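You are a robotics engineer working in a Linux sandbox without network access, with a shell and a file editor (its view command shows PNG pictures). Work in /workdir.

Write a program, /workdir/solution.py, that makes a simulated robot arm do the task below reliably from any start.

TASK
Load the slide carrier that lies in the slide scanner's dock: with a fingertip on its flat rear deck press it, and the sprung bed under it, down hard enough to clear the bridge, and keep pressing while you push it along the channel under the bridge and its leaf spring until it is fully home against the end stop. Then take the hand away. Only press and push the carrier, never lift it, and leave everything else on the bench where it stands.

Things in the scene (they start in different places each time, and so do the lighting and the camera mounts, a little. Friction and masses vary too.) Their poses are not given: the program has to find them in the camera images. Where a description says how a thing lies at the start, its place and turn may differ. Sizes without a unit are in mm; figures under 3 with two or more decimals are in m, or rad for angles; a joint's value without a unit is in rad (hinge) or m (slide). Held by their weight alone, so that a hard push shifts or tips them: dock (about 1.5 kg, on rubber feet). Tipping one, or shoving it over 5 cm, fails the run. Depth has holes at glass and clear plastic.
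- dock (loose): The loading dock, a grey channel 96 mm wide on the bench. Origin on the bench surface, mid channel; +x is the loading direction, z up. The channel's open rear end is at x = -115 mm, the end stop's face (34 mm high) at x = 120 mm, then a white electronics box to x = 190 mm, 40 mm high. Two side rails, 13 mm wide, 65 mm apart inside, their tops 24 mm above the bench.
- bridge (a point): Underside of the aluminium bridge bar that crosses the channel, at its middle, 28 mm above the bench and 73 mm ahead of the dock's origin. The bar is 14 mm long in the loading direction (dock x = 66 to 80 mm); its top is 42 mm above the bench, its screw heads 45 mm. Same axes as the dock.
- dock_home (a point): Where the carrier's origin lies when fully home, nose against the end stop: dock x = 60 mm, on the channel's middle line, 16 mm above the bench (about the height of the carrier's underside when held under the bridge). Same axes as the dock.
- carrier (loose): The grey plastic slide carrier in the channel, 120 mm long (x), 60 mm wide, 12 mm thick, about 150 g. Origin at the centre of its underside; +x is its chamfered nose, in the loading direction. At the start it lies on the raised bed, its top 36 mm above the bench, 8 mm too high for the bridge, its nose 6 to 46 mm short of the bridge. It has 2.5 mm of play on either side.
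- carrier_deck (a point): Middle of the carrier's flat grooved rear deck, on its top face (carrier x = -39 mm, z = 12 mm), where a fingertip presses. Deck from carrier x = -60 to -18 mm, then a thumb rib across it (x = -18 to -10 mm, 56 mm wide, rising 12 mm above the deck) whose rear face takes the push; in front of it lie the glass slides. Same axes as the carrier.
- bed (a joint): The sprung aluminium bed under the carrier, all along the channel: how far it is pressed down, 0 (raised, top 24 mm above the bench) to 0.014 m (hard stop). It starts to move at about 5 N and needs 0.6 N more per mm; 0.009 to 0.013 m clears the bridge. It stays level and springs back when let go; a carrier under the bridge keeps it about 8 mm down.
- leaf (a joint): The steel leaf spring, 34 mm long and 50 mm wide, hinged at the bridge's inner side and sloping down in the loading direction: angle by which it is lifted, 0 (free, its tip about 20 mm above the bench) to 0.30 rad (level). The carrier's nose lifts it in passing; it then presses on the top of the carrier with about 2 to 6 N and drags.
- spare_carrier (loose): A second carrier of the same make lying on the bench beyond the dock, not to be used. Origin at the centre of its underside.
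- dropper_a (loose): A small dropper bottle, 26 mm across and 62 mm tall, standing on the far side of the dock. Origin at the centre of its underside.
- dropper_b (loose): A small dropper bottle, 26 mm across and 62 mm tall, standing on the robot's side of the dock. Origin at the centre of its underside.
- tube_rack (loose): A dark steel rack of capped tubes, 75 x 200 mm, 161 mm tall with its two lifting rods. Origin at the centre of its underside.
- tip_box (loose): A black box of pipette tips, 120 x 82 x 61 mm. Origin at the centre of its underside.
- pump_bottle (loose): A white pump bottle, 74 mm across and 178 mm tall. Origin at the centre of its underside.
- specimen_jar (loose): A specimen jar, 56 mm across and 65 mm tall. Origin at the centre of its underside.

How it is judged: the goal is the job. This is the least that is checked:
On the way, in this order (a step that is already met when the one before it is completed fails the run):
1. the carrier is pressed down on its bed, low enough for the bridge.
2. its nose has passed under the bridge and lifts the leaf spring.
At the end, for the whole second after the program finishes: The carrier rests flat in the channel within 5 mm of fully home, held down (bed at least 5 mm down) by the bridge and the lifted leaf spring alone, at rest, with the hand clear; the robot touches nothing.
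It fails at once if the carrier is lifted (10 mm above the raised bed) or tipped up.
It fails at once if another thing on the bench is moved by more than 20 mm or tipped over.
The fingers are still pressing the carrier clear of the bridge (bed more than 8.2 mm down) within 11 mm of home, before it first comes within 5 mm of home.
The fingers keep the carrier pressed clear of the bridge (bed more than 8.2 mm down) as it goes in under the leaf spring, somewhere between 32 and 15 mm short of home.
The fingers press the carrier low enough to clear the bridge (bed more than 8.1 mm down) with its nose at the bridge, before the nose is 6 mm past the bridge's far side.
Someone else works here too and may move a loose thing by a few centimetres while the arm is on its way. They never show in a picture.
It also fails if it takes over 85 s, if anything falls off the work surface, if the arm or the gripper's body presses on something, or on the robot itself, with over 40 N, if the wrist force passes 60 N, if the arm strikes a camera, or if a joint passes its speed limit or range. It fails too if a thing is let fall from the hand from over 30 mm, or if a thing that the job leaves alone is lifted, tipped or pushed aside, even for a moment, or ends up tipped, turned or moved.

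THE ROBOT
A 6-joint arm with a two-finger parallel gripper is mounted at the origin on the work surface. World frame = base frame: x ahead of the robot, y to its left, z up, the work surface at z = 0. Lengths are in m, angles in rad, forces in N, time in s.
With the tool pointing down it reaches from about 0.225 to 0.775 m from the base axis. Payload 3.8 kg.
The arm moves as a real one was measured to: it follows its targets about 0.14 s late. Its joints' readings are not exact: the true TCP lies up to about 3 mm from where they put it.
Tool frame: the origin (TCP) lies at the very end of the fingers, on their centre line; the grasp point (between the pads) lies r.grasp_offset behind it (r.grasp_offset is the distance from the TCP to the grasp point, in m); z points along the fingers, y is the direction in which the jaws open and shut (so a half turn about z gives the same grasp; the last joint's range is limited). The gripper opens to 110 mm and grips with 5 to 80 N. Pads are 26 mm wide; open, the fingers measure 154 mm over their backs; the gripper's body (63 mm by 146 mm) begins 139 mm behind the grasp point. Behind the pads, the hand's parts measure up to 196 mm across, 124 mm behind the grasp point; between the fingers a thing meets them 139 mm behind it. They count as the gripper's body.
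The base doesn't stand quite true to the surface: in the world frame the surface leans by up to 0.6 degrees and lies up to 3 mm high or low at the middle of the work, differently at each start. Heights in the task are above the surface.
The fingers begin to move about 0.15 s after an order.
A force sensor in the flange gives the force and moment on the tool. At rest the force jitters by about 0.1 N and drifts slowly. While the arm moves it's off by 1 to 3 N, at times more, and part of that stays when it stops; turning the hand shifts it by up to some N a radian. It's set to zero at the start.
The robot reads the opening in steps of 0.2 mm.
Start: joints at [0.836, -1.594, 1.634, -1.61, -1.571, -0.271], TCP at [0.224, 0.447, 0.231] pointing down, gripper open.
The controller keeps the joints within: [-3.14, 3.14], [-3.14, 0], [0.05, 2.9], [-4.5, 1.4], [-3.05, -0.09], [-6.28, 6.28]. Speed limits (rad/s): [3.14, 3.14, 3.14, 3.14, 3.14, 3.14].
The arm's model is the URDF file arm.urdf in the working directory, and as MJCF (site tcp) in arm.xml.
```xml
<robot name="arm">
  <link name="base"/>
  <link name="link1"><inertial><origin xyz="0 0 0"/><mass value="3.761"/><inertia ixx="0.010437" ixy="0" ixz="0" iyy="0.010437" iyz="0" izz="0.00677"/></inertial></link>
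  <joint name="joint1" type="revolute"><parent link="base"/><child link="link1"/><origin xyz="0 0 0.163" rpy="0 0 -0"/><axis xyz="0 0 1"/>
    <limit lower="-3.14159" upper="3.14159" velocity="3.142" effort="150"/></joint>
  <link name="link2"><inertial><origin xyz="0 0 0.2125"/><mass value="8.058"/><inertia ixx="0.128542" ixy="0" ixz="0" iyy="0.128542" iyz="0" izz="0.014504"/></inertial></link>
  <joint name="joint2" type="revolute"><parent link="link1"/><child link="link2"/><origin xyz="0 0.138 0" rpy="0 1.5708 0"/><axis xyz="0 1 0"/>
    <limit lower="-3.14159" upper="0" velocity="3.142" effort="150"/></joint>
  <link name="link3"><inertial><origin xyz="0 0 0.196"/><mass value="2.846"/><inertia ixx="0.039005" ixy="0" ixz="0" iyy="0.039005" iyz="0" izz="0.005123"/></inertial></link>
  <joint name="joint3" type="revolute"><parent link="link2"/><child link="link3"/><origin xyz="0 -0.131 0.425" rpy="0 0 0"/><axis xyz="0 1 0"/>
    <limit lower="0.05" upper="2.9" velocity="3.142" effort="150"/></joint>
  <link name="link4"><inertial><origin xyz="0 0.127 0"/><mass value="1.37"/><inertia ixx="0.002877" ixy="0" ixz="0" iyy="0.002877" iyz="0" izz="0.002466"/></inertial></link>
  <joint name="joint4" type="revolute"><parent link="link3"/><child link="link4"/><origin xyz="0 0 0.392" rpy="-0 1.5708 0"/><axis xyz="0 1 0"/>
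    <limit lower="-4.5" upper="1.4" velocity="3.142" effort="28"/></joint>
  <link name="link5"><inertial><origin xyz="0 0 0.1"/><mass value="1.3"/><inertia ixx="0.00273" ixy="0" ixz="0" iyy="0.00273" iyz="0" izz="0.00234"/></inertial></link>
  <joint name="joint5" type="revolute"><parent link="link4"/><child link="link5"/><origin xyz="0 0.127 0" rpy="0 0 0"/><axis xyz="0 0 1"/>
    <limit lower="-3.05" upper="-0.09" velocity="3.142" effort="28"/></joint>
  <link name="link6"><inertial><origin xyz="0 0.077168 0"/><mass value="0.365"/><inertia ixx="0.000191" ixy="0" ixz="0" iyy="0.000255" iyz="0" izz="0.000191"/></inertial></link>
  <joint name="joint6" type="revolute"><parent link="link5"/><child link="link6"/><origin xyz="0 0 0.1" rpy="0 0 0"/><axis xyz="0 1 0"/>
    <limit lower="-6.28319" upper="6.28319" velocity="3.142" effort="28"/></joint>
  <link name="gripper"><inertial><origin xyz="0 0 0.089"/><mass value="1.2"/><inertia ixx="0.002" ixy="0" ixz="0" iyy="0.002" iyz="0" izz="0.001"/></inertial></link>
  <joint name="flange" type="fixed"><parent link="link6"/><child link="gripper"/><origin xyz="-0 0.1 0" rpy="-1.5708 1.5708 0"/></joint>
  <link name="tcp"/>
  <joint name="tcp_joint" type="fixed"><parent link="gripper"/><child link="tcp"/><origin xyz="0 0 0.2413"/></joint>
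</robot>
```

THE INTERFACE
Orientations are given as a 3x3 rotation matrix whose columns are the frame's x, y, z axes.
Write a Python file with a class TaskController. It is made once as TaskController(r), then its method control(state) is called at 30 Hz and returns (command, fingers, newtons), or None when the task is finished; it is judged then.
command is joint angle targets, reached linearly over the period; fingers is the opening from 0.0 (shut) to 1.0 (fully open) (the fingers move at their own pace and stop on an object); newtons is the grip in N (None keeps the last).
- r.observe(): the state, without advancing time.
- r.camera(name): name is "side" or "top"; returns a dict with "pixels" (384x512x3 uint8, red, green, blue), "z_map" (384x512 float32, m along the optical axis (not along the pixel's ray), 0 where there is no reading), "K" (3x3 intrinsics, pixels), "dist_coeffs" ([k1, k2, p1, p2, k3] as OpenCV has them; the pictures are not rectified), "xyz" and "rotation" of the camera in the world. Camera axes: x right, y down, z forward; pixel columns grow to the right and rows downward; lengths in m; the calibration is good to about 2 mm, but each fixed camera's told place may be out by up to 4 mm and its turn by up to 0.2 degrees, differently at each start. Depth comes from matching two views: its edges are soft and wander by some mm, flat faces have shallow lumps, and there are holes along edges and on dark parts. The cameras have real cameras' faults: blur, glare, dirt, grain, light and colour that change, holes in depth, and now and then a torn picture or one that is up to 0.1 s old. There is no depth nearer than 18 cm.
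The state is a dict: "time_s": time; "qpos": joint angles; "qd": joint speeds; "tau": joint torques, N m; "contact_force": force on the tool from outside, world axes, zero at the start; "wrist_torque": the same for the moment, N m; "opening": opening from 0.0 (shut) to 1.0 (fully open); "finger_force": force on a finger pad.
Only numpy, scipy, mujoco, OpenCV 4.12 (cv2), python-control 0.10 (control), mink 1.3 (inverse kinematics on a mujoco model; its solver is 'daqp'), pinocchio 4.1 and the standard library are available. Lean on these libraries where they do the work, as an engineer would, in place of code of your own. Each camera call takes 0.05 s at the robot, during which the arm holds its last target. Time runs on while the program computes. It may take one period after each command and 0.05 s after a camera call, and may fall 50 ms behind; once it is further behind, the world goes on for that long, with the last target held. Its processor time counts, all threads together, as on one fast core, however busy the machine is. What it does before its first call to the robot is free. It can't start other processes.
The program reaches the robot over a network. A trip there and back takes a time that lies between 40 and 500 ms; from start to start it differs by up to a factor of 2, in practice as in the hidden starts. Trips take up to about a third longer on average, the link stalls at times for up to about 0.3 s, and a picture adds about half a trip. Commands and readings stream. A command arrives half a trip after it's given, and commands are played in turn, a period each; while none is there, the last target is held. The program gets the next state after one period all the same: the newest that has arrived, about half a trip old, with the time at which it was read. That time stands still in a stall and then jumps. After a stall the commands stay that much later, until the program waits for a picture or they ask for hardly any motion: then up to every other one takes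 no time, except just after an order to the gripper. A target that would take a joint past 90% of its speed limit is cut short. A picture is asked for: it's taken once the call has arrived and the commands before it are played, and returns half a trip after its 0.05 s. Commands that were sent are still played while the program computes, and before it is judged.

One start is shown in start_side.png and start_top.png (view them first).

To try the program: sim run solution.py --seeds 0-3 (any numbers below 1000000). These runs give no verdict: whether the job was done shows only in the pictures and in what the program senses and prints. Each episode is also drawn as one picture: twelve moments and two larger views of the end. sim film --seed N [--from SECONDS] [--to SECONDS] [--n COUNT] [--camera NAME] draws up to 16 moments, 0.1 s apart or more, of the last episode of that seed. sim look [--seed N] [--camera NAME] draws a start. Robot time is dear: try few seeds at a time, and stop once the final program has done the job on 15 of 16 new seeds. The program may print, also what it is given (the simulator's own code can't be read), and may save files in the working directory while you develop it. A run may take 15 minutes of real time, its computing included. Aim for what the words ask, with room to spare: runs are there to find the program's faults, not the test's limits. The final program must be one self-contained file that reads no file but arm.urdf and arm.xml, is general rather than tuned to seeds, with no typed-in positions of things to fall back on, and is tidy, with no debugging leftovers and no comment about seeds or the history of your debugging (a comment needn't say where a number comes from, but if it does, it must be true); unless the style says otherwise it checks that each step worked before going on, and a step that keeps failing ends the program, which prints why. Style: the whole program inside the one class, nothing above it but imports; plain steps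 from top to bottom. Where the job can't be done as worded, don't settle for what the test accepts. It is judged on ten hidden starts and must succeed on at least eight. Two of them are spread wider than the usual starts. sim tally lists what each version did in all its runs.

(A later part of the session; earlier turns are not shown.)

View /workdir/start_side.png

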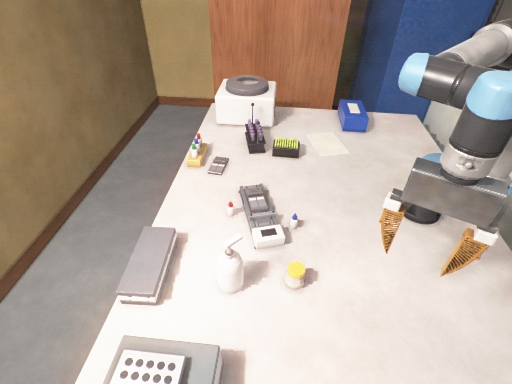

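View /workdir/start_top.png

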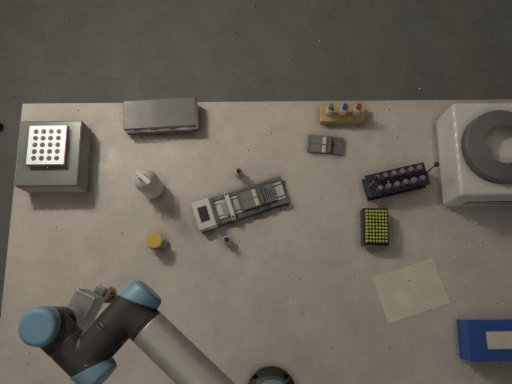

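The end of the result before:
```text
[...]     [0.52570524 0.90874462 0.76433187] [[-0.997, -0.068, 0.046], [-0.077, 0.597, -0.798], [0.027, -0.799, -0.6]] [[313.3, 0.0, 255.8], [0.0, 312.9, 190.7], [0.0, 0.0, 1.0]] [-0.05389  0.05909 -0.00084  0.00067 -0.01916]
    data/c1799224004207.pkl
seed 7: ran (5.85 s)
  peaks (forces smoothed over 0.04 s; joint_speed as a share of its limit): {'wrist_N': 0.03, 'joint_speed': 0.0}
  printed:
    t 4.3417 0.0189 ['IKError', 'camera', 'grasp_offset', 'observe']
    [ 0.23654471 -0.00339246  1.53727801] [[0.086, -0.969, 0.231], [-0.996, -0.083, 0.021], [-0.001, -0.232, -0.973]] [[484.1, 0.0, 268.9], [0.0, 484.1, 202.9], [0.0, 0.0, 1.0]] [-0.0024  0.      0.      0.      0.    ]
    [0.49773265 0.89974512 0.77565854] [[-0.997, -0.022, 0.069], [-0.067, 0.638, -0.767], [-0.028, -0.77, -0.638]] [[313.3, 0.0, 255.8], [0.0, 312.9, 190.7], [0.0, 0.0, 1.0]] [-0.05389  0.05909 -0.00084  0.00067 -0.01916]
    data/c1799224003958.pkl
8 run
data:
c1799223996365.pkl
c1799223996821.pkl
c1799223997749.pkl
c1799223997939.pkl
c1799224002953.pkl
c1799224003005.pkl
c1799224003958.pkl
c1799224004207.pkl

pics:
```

```bash
cd /workdir; cat > view.py <<'E'
import numpy as np,pickle,glob,cv2
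def cloud(d):
    u,v=np.meshgrid(np.arange(512.),np.arange(384.))
    n=cv2.undistortPoints(np.dstack([u,v]).reshape(-1,1,2),np.array(d['K']),np.array(d['dist_coeffs'])).reshape(384,512,2)
    z=d['z_map'];P=np.dstack([n*z[...,None],z])@np.array(d['rotation']).T+d['xyz'];return P
if __name__=='__main__':
  rows=[]
  for f in sorted(glob.glob('data/c*.pkl')):
    D=pickle.load(open(f,'rb'));r=[]
    for d in D[:2]:
        P=cloud(d);h=cv2.applyColorMap(np.clip((P[...,2]+.01)/.07*255,0,255).astype('u1'),cv2.COLORMAP_TURBO);h[d['z_map']==0]=0
        r+=[d['pixels'][...,::-1],h]
    rows.append(cv2.hconcat(r))
  cv2.imwrite('/tmp/a.png',cv2.vconcat(rows[:4]));cv2.imwrite('/tmp/b.png',cv2.vconcat(rows[4:]))
E
python3 view.py
```

View /tmp/a.png

View /tmp/b.png

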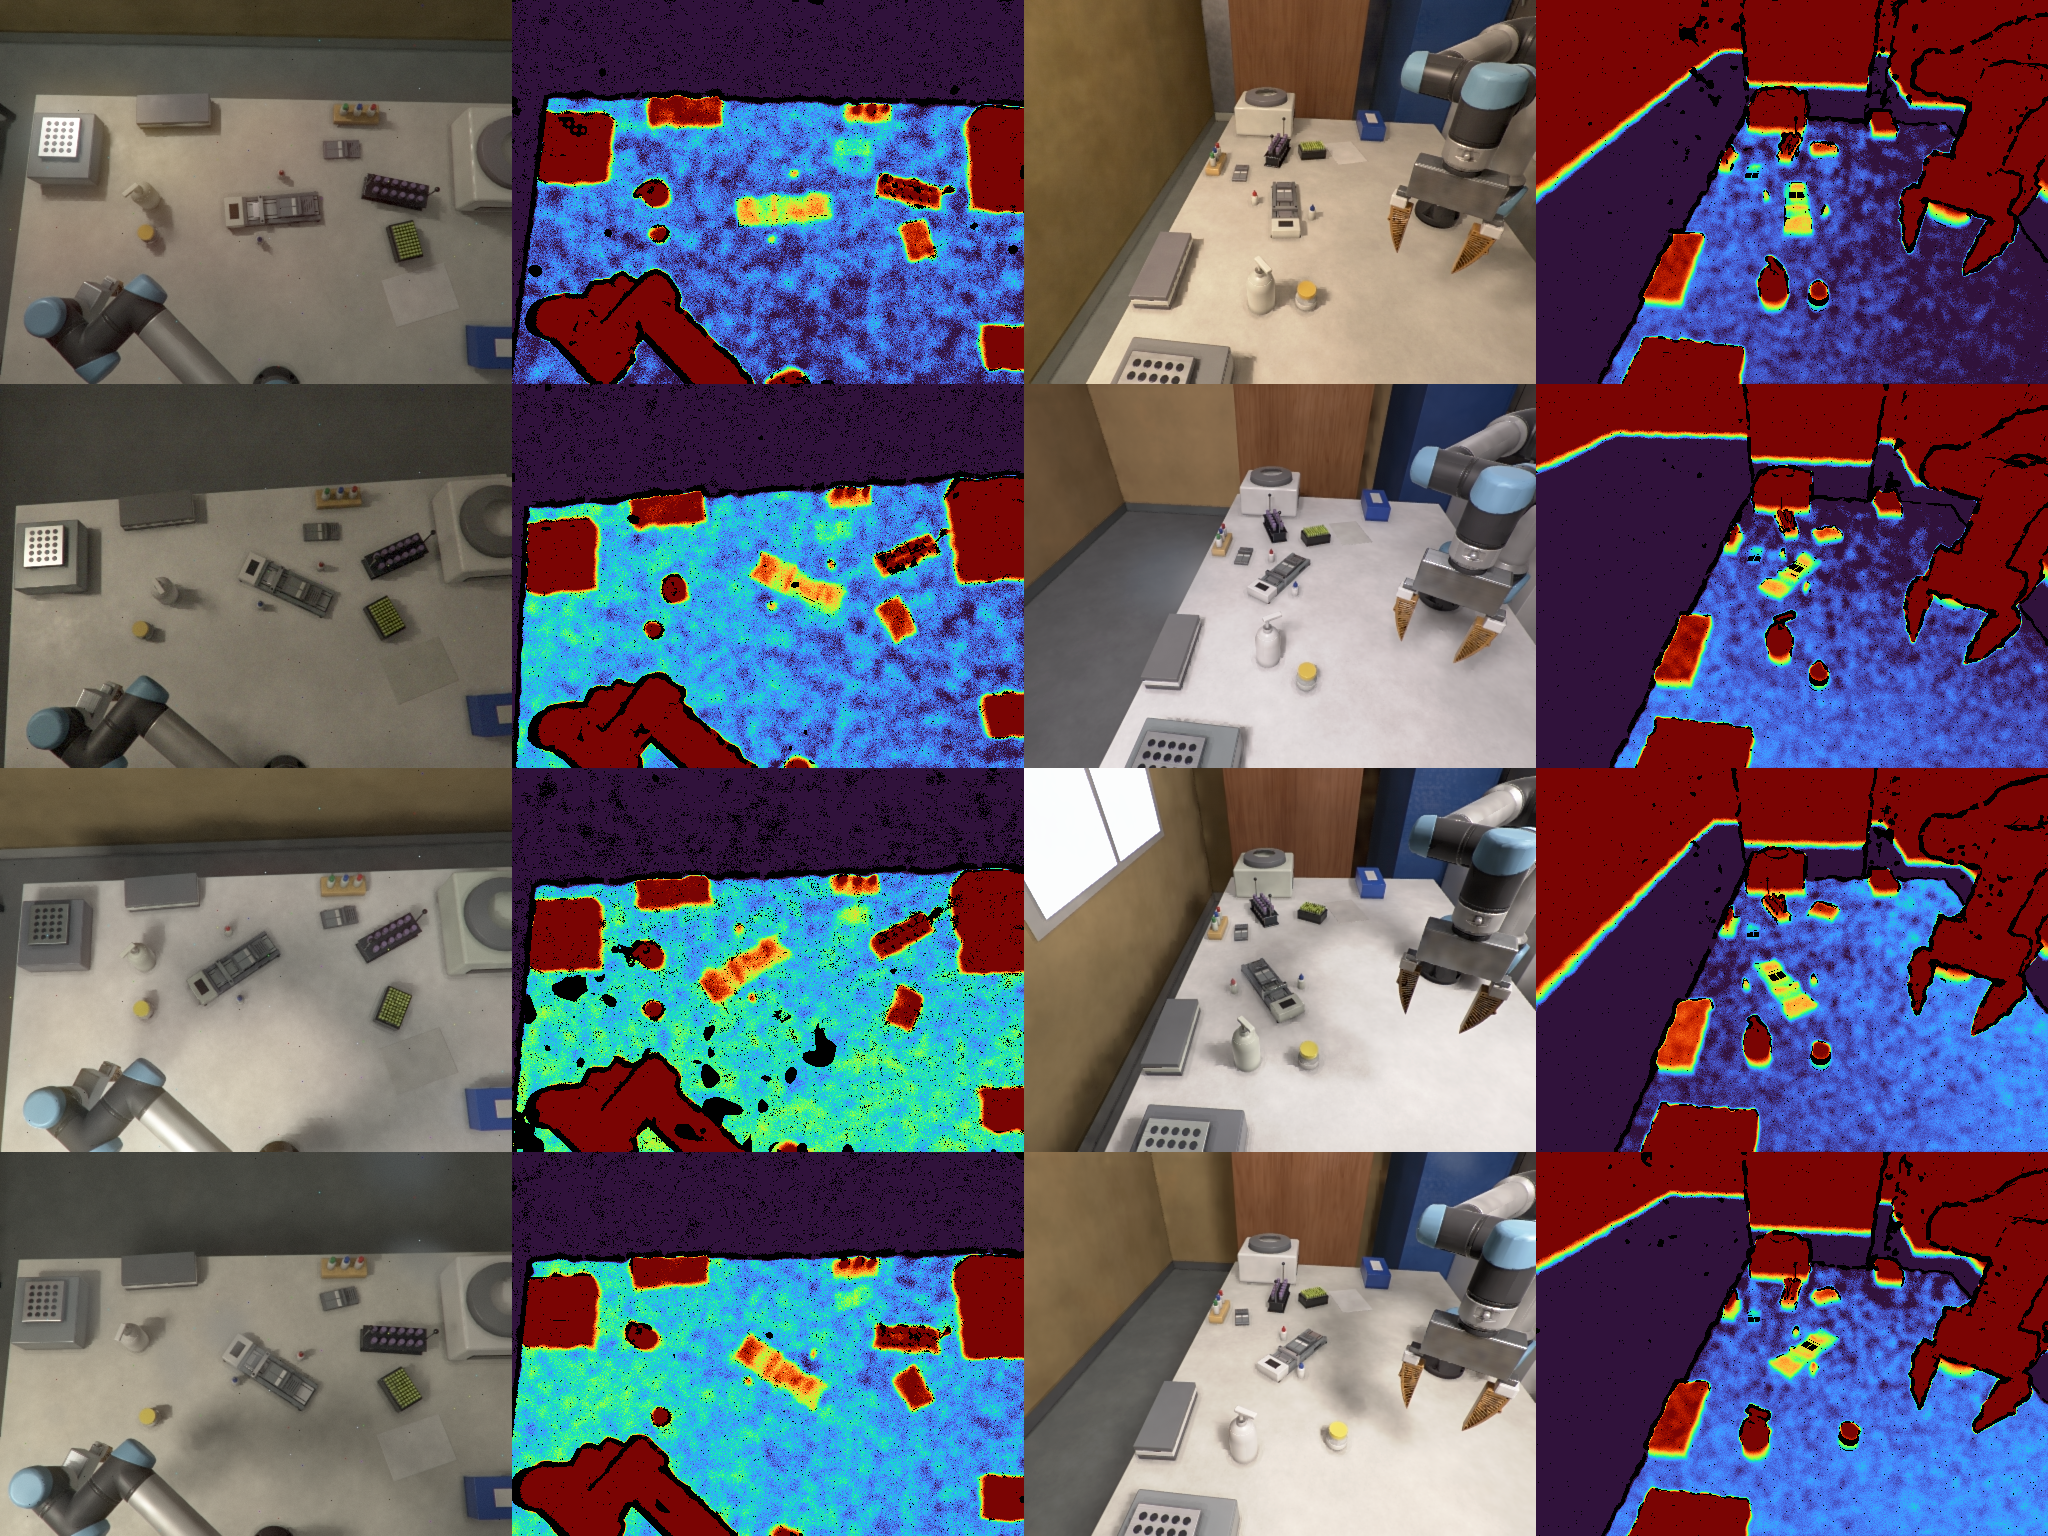

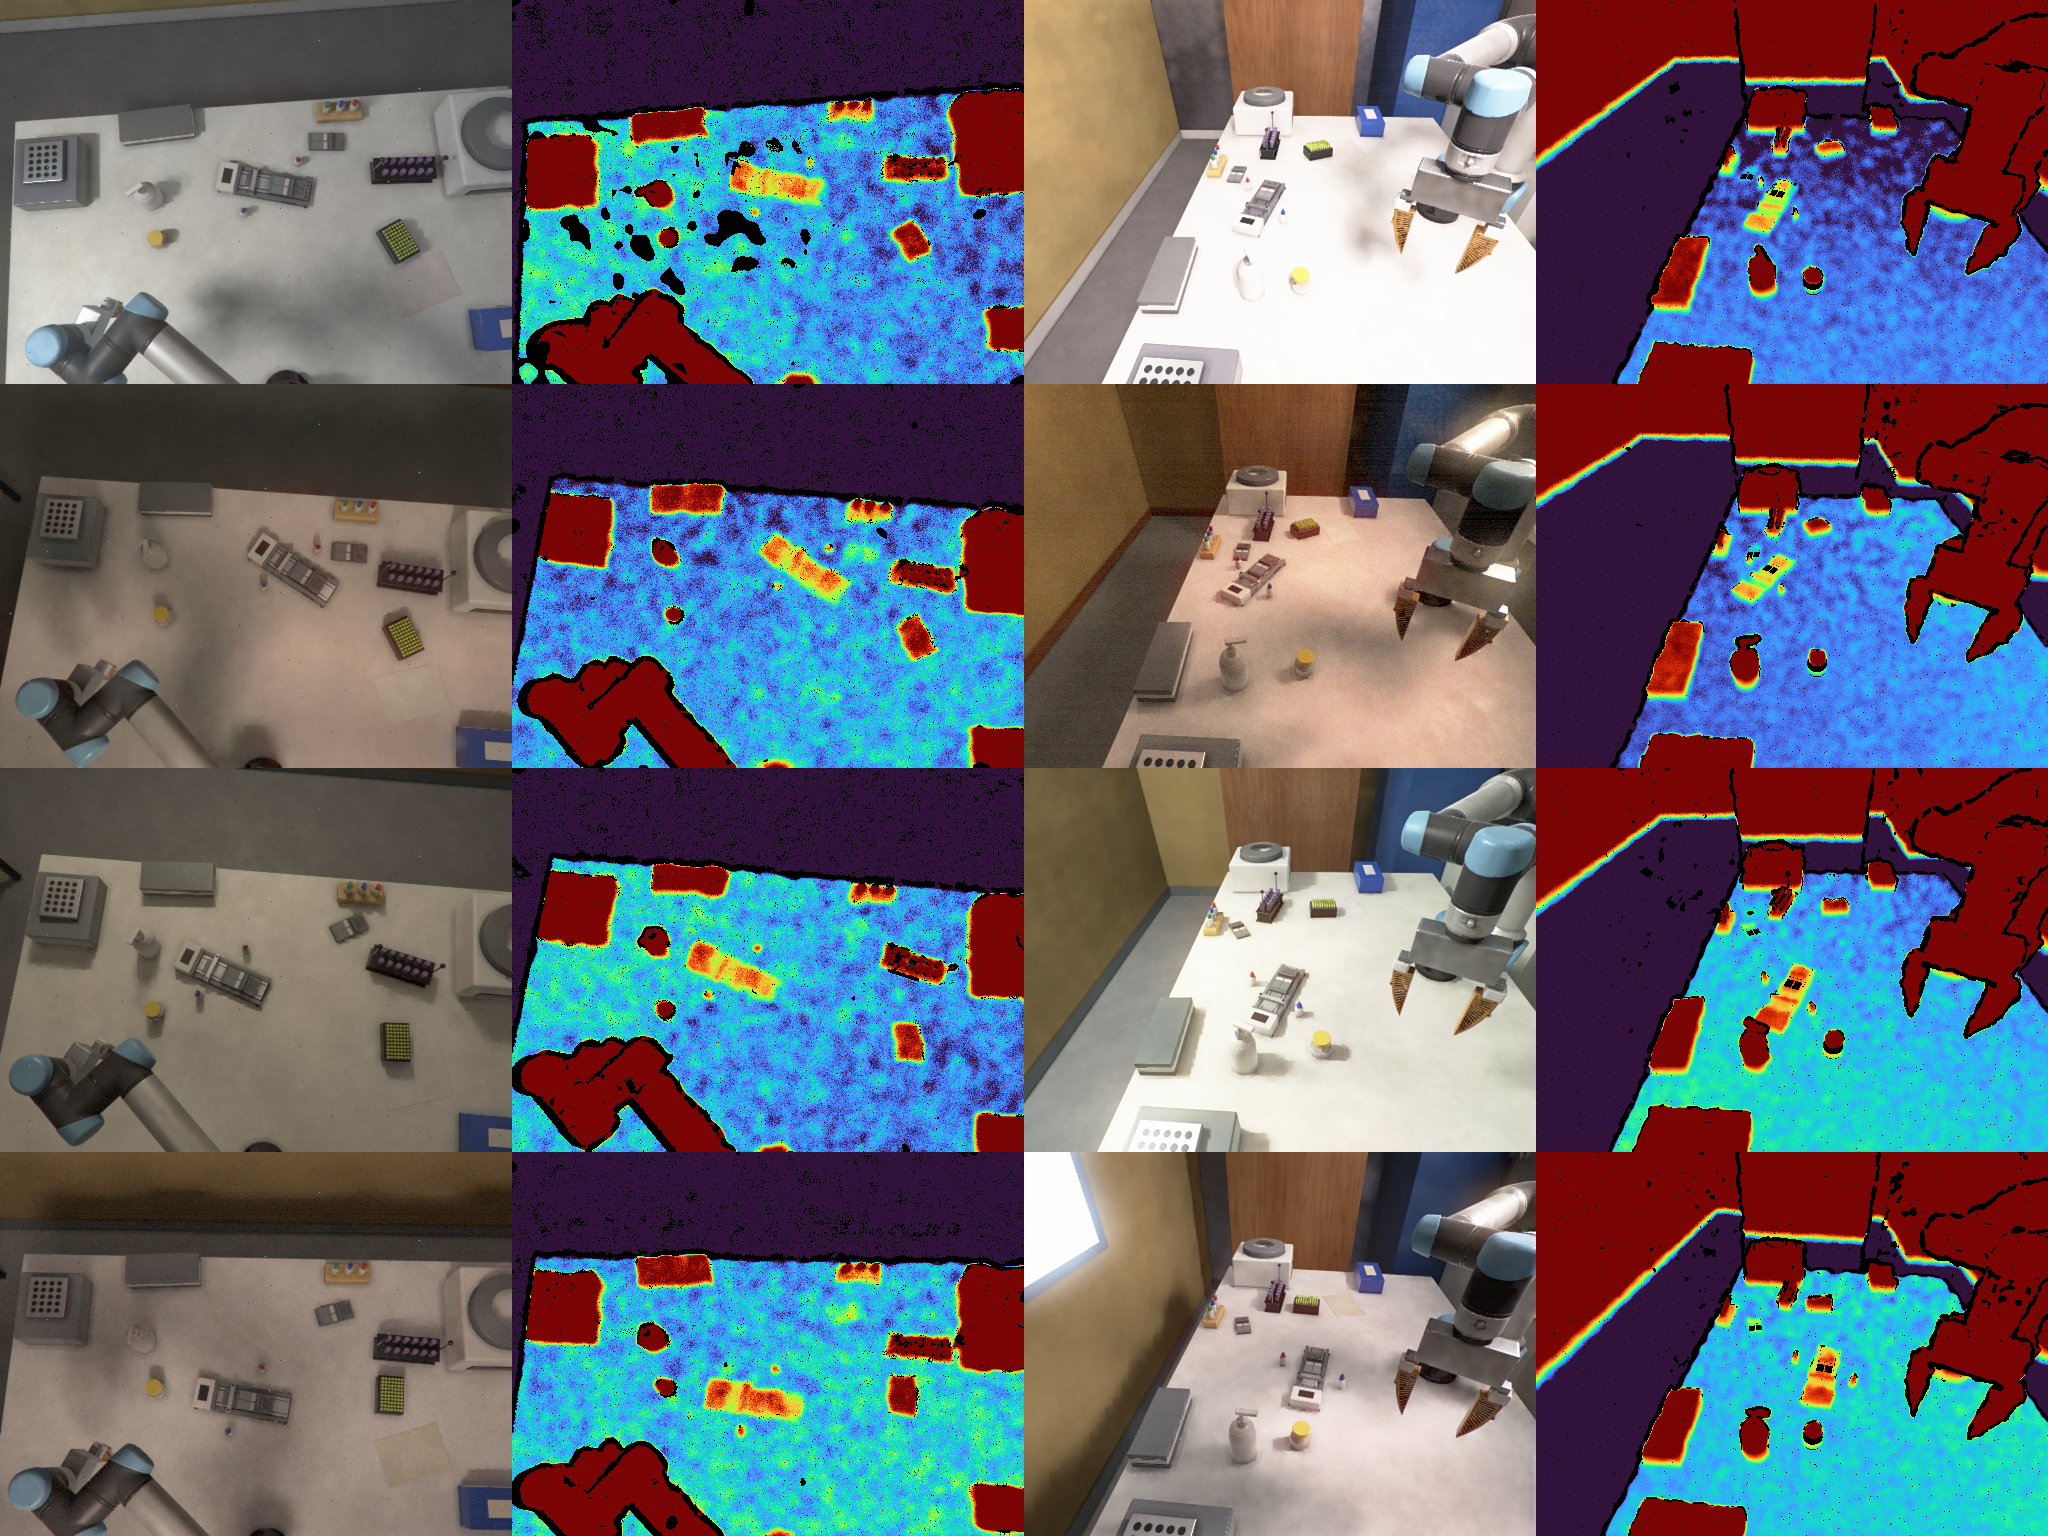

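```bash
cd /workdir; cat > v2.py <<'E'
import numpy as np,pickle,glob,cv2,time
from view import cloud
def plane(P,ok):
    p=P[ok&(abs(P[...,2])<.04)&(np.hypot(P[...,0]-.5,P[...,1])<.45)][::3];A=np.c_[p[:,:2],np.ones(len(p))];c=np.array([0,0,np.median(p[:,2])])
    for t in(.015,.01,.008):
        k=abs(A@c-p[:,2])<t;c=np.linalg.lstsq(A[k],p[k,2],rcond=None)[0]
    return c
def proj(d,X):
    R=np.array(d['rotation']);c=(X-d['xyz'])@R
    return cv2.projectPoints(c.reshape(-1,1,3),np.zeros(3),np.zeros(3),np.array(d['K']),np.array(d['dist_coeffs']))[0].reshape(X.shape[:-1]+(2,)).astype('f4')
def coarse(d):
    P=cloud(d);ok=d['z_map']>0;c=plane(P,ok);H=(P[...,2]-P[...,0]*c[0]-P[...,1]*c[1]-c[2]).astype('f4');H[~ok]=0
    s=.005;gx,gy=np.meshgrid(np.arange(.1,.95,s),np.arange(-.55,.55,s));uv=proj(d,np.dstack([gx,gy,gx*0+.03]))
    M=np.clip(cv2.remap(cv2.GaussianBlur(H,(0,0),.8),uv,None,1),-.01,.08)
    a,b=np.meshgrid(*[np.arange(-40,41)*s]*2);best=(9e9,)
    for th in np.radians(np.arange(0,360,4)):
        x=a*np.cos(th)+b*np.sin(th)+.0375;y=-a*np.sin(th)+b*np.cos(th)
        T=np.where((abs(y)<.048)&(x>-.115)&(x<.19),np.where(x>.12,.04,np.where((x>-.08)&(x<.04)&(abs(y)<.03),.036,.025)),0).astype('f4')
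        m=((abs(y)<.07)&(x>-.135)&(x<.21)).astype('f4')
        r=cv2.matchTemplate(M,T,cv2.TM_SQDIFF,mask=m)/m.sum();v,_,l,_=cv2.minMaxLoc(r)
        if v<best[0]:best=(v,gx[0,l[0]+40]-.0375*np.cos(th),gy[l[1]+40,0]-.0375*np.sin(th),th)
    return best,c
if __name__=='__main__':
  rows=[]
  for f in sorted(glob.glob('data/c*.pkl')):
    D=pickle.load(open(f,'rb'));t=time.time();(v,x,y,th),c=coarse(D[0]);c2=plane(cloud(D[1]),D[1]['z_map']>0);print(v**.5,x,y,np.degrees(th),c.round(4),c2.round(4),time.time()-t)
    a,b=np.meshgrid(np.arange(-.14,.21,.0004),np.arange(.07,-.07,-.0004));X=np.dstack([x+a*np.cos(th)-b*np.sin(th),y+a*np.sin(th)+b*np.cos(th),a*0+.036]);r=[]
    for k in(0,1):
        im=np.mean([d['pixels'] for d in D[k::2]],0).astype('f4');I=cv2.remap(im,proj(D[k],X),None,cv2.INTER_CUBIC)[...,::-1]
        lo,hi=np.percentile(I,[.2,99.8]);r.append(np.clip((I-lo)/(hi-lo)*255,0,255).astype('u1'))
    rows.append(cv2.hconcat(r))
  cv2.imwrite('/tmp/a.png',cv2.vconcat(rows[:4]));cv2.imwrite('/tmp/b.png',cv2.vconcat(rows[4:]))
E
python3 v2.py
```

View /tmp/a.png

View /tmp/b.png

```text
0.007927193789078999 0.5639198173725374 -0.017294571076309787 96.00000000000001 [ 0.0101 -0.0009 -0.0061] [ 0.0108 -0.001  -0.0107] 0.31590795516967773
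0.008130648472389868 0.5912500000000004 -0.08247595264191604 59.99999999999999 [0.0066 0.007  0.0011] [ 0.0057  0.0066 -0.0082] 0.27722859382629395
0.008442589535010737 0.6337500000000005 0.10252404735808411 119.99999999999999 [-0.011   0.0024  0.0167] [-0.0103 -0.0023  0.0023] 0.27713871002197266
0.007911544180599023 0.5240302661198474 -0.02108890897081361 56.0 [0.0002 0.0058 0.0078] [-0.0036  0.0056 -0.0006] 0.2820112705230713
0.008263830466434655 0.63841186271094 -0.0256646193610678 72.0 [-0.0001  0.0097  0.006 ] [ 0.0017  0.0106 -0.0044] 0.2761266231536865
0.007762319369036221 0.6512500000000004 -0.07747595264191603 59.99999999999999 [-0.0079 -0.0043  0.0081] [-0.0061  0.0001  0.0039] 0.28293585777282715
0.007628750773926768 0.5684118627109399 0.14433538063893236 72.0 [0.0078 0.0074 0.0018] [0.0055 0.0071 0.0044] 0.2809128761291504
0.007937798851916257 0.4484881933374904 0.04806970926204272 80.0 [-0.0075 -0.003   0.0125] [-0.0045  0.0004  0.0112] 0.2837991714477539
```

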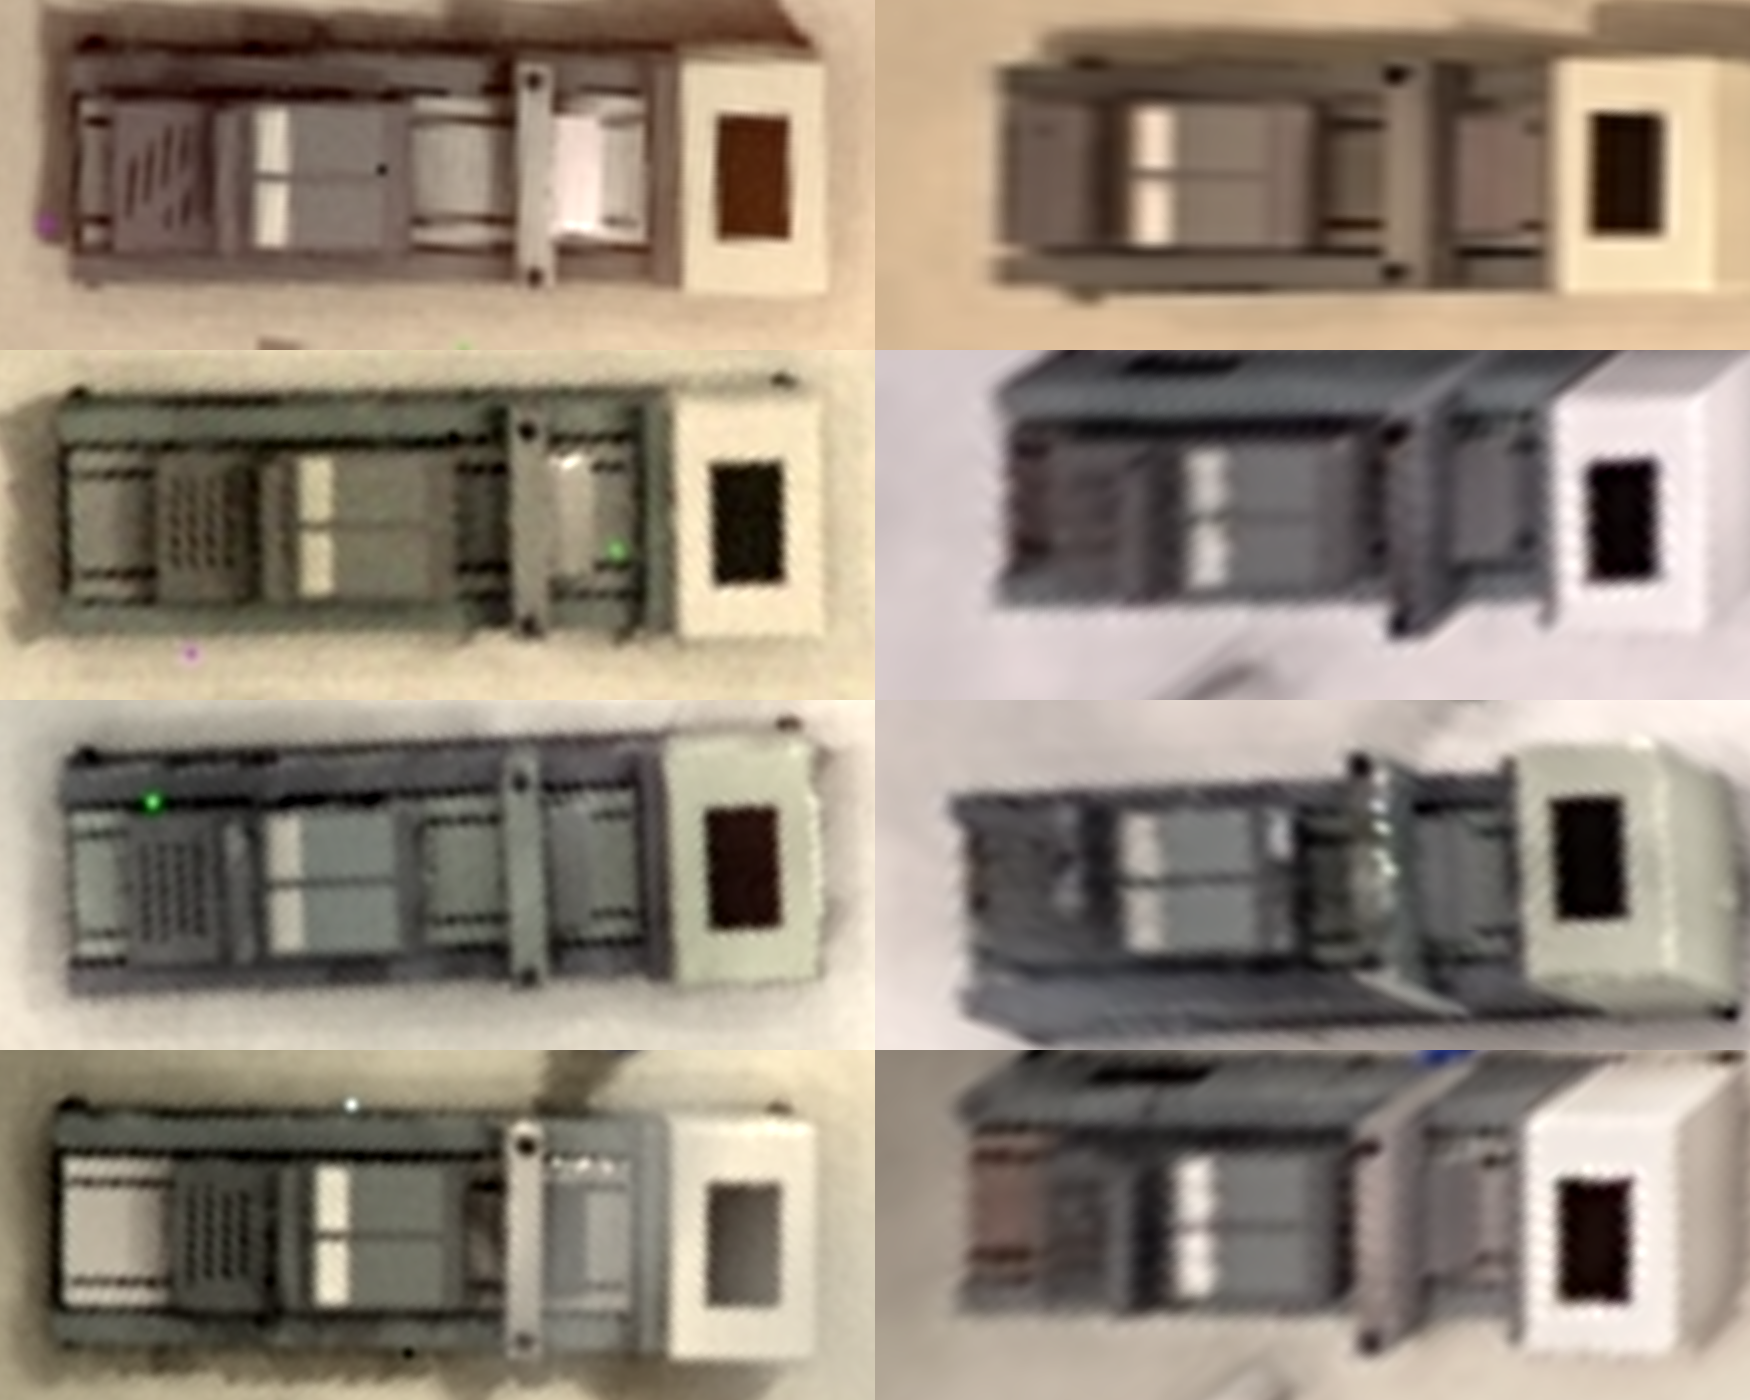

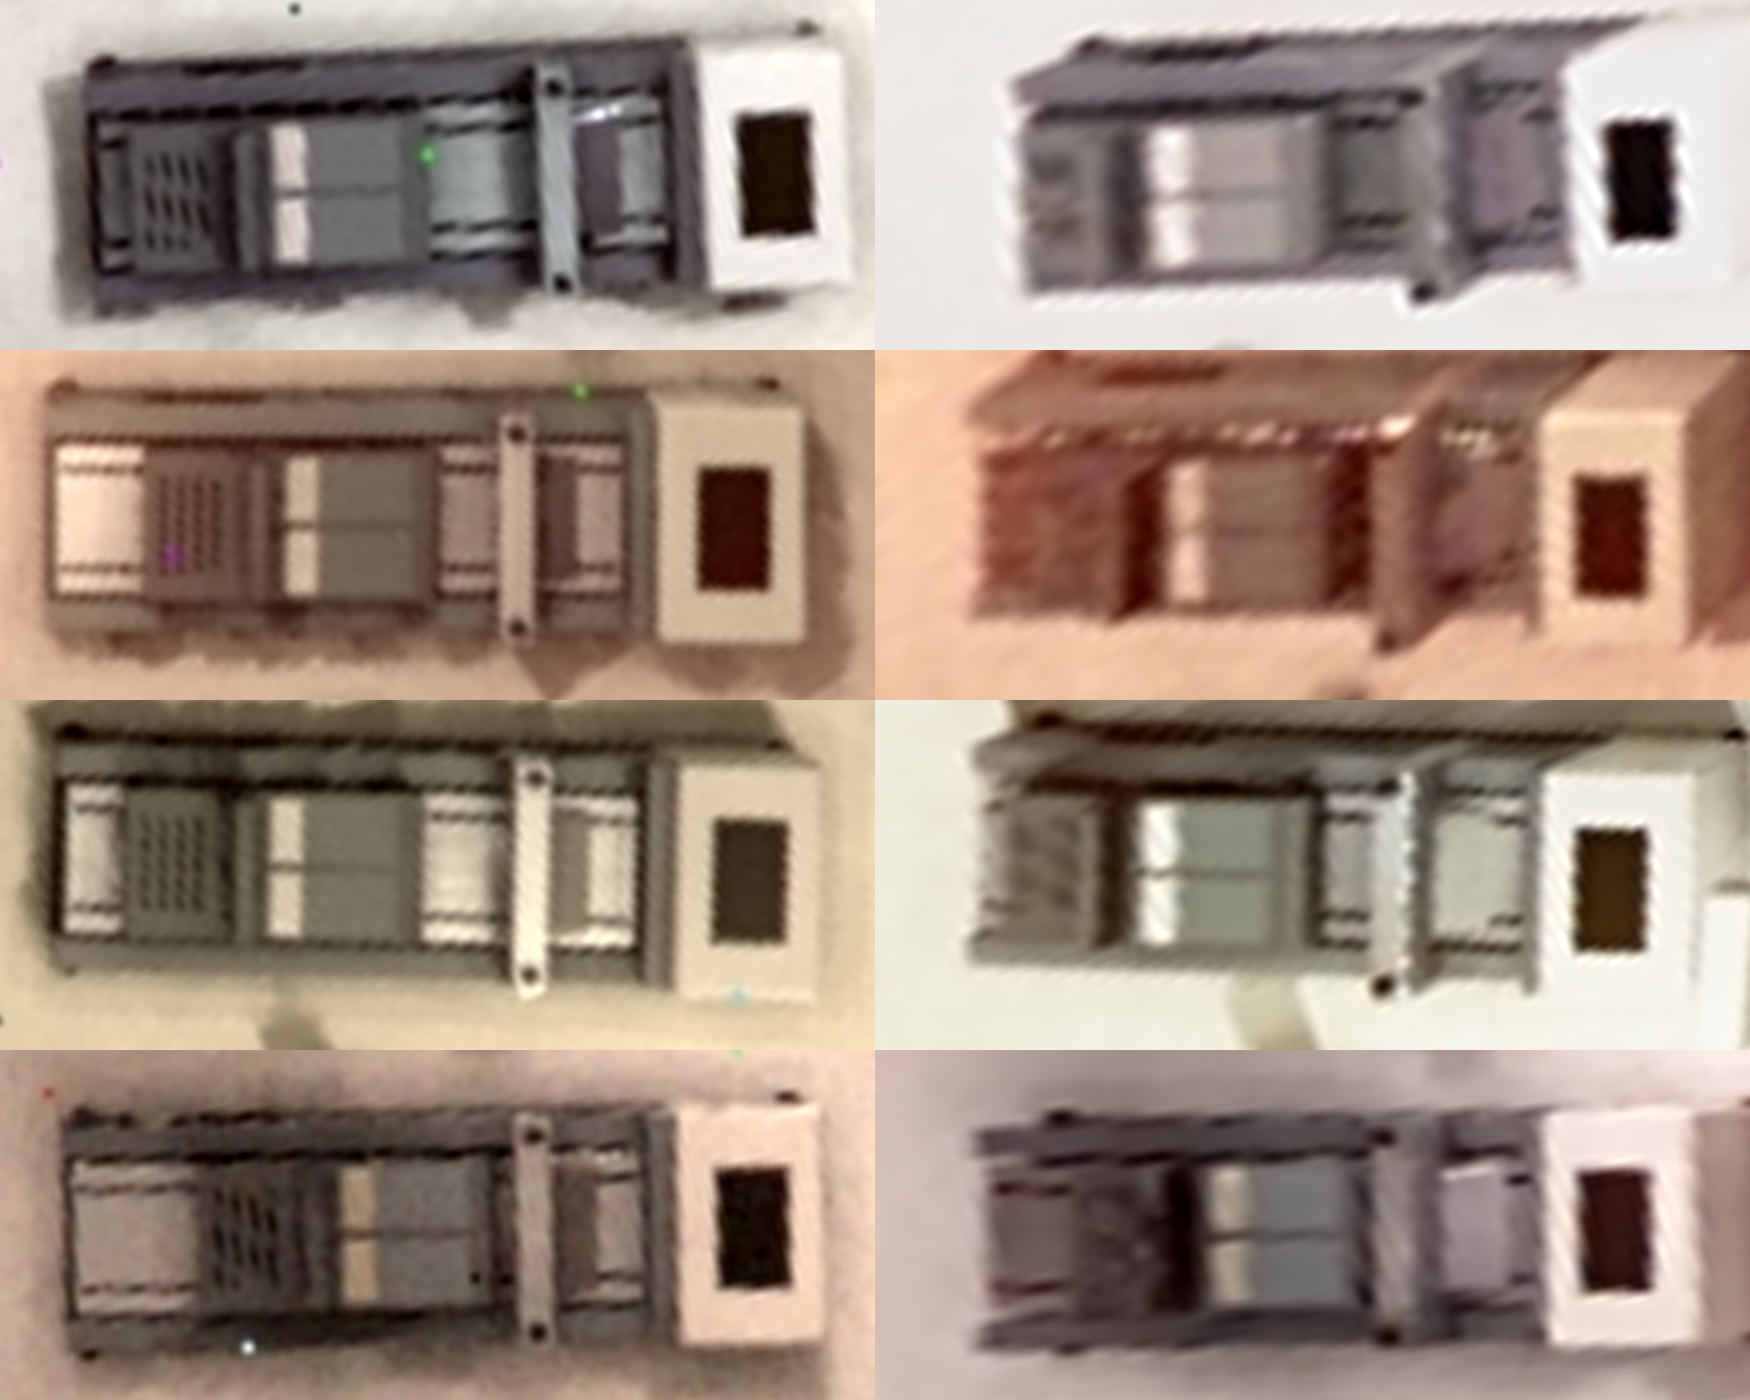

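```bash
cd /workdir; cat > v3.py <<'E'
from v2 import *
import matplotlib; matplotlib.use('Agg'); import matplotlib.pyplot as plt
def rect(d,im,p,th,z,xs,ys,c):
    a,b=np.meshgrid(xs,ys);X=p[0]+a*np.cos(th)-b*np.sin(th);Y=p[1]+a*np.sin(th)+b*np.cos(th)
    return cv2.remap(im,proj(d,np.dstack([X,Y,z+c[0]*(X-.55)+c[1]*Y])),None,cv2.INTER_CUBIC)
def find(d,im,p,th,z,half,size,sign,rng,c):
    ar=lambda n:np.arange(-n,n+1)*.001
    x,y=np.meshgrid(ar(half[0]),ar(half[1]));T=sign*cv2.GaussianBlur((np.clip((size[0]/2-abs(x))*1e3+.5,0,1)*np.clip((size[1]/2-abs(y))*1e3+.5,0,1)).astype('f4'),(0,0),1.5)
    I=rect(d,im,p,th,z,ar(half[0]+rng[0]),ar(half[1]+rng[1]),c);r=cv2.matchTemplate(I,T,cv2.TM_CCOEFF_NORMED)
    r=cv2.resize(r,None,fx=5,fy=5,interpolation=cv2.INTER_CUBIC);_,v,_,l=cv2.minMaxLoc(r);o=((np.array(l)-2)/5-rng)*.001
    return p+[o[0]*np.cos(th)-o[1]*np.sin(th),o[0]*np.sin(th)+o[1]*np.cos(th)],v
A=[];B=[]
for f in sorted(glob.glob('data/c*.pkl')):
    D=pickle.load(open(f,'rb'));(v,x,y,th0),c=coarse(D[0]);res=[]
    for k in(0,1):
        im=np.mean([d['pixels'] for d in D[k::2]],(0,3)).astype('f4');th=th0;u=np.array([np.cos(th),np.sin(th)]);S=np.array([x,y])+.16*u
        for i in range(2):
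            S,s1=find(D[k],im,S,th,.04,(22,33),(.029,.048),-1,(20,20),c)
            L,s2=find(D[k],im,S-.178*u,th,.037,(18,34),(.013,.055),1,(32,15),c)
            u=(S-L)/np.linalg.norm(S-L);th=np.arctan2(u[1],u[0])
        res.append((S,L,th,np.linalg.norm(S-L),s1,s2))
        if k==0:
            ys=np.arange(-.06,.06,.00025)
            for LL,p,z,xs in((A,S,.042,np.arange(-.29,.05,.00025)),(B,L,.036,np.arange(-.1,.1,.00025))):
                I=rect(D[0],im,p,th,z,xs,ys,c);LL.append(I/I.mean())
    a,b=res;print(((a[0]-b[0])*1e3).round(1),((a[1]-b[1])*1e3).round(1),np.degrees(a[2]-b[2]).round(2),round(a[3]*1e3,1),round(b[3]*1e3,1),np.round(a[4:]+b[4:],2))
f,ax=plt.subplots(4,1,figsize=(16,18));A=np.mean(A,0);B=np.mean(B,0)
ax[0].imshow(A,cmap='gray',extent=(-290,50,60,-60));ax[1].plot(np.arange(-290,50,.25)[:A.shape[1]],A[180:300].mean(0));ax[1].set_xticks(range(-290,50,10))
ax[2].imshow(B,cmap='gray',extent=(-100,100,60,-60));ax[3].plot(np.arange(-100,100,.25),B[180:300].mean(0));ax[3].set_xticks(range(-100,100,5));ax[1].grid();ax[3].grid();plt.tight_layout();plt.savefig('/tmp/a.png')
E
python3 v3.py
```

View /tmp/a.png

```text
[ 0.8 -3.9] [ 2.6 -3.7] 0.54 190.8 190.8 [0.99 0.86 0.99 0.87]
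[ 0.9 -6.5] [ 0.  -8.3] 0.06 171.2 169.2 [1.   0.85 0.99 0.82]
[-3.2  7.1] [-2.6  7.3] 0.19 181.8 181.6 [0.99 0.77 0.99 0.77]
[5.9 1.6] [5.4 0.9] 0.0 163.0 162.2 [0.98 0.89 0.99 0.87]
[-1.4 -1.7] [-1.7 -2.8] -0.02 192.6 191.4 [0.99 0.87 0.98 0.8 ]
[-3.5 -1.7] [-3.3 -3.7] 0.41 171.8 170.2 [1.   0.88 0.99 0.85]
[-2.2 -0.3] [-2.1 -0.6] 0.07 183.6 183.4 [0.99 0.87 1.   0.84]
[-1.   1.4] [-0.2 -0.1] 0.36 156.8 155.4 [1.   0.75 0.99 0.72]
```

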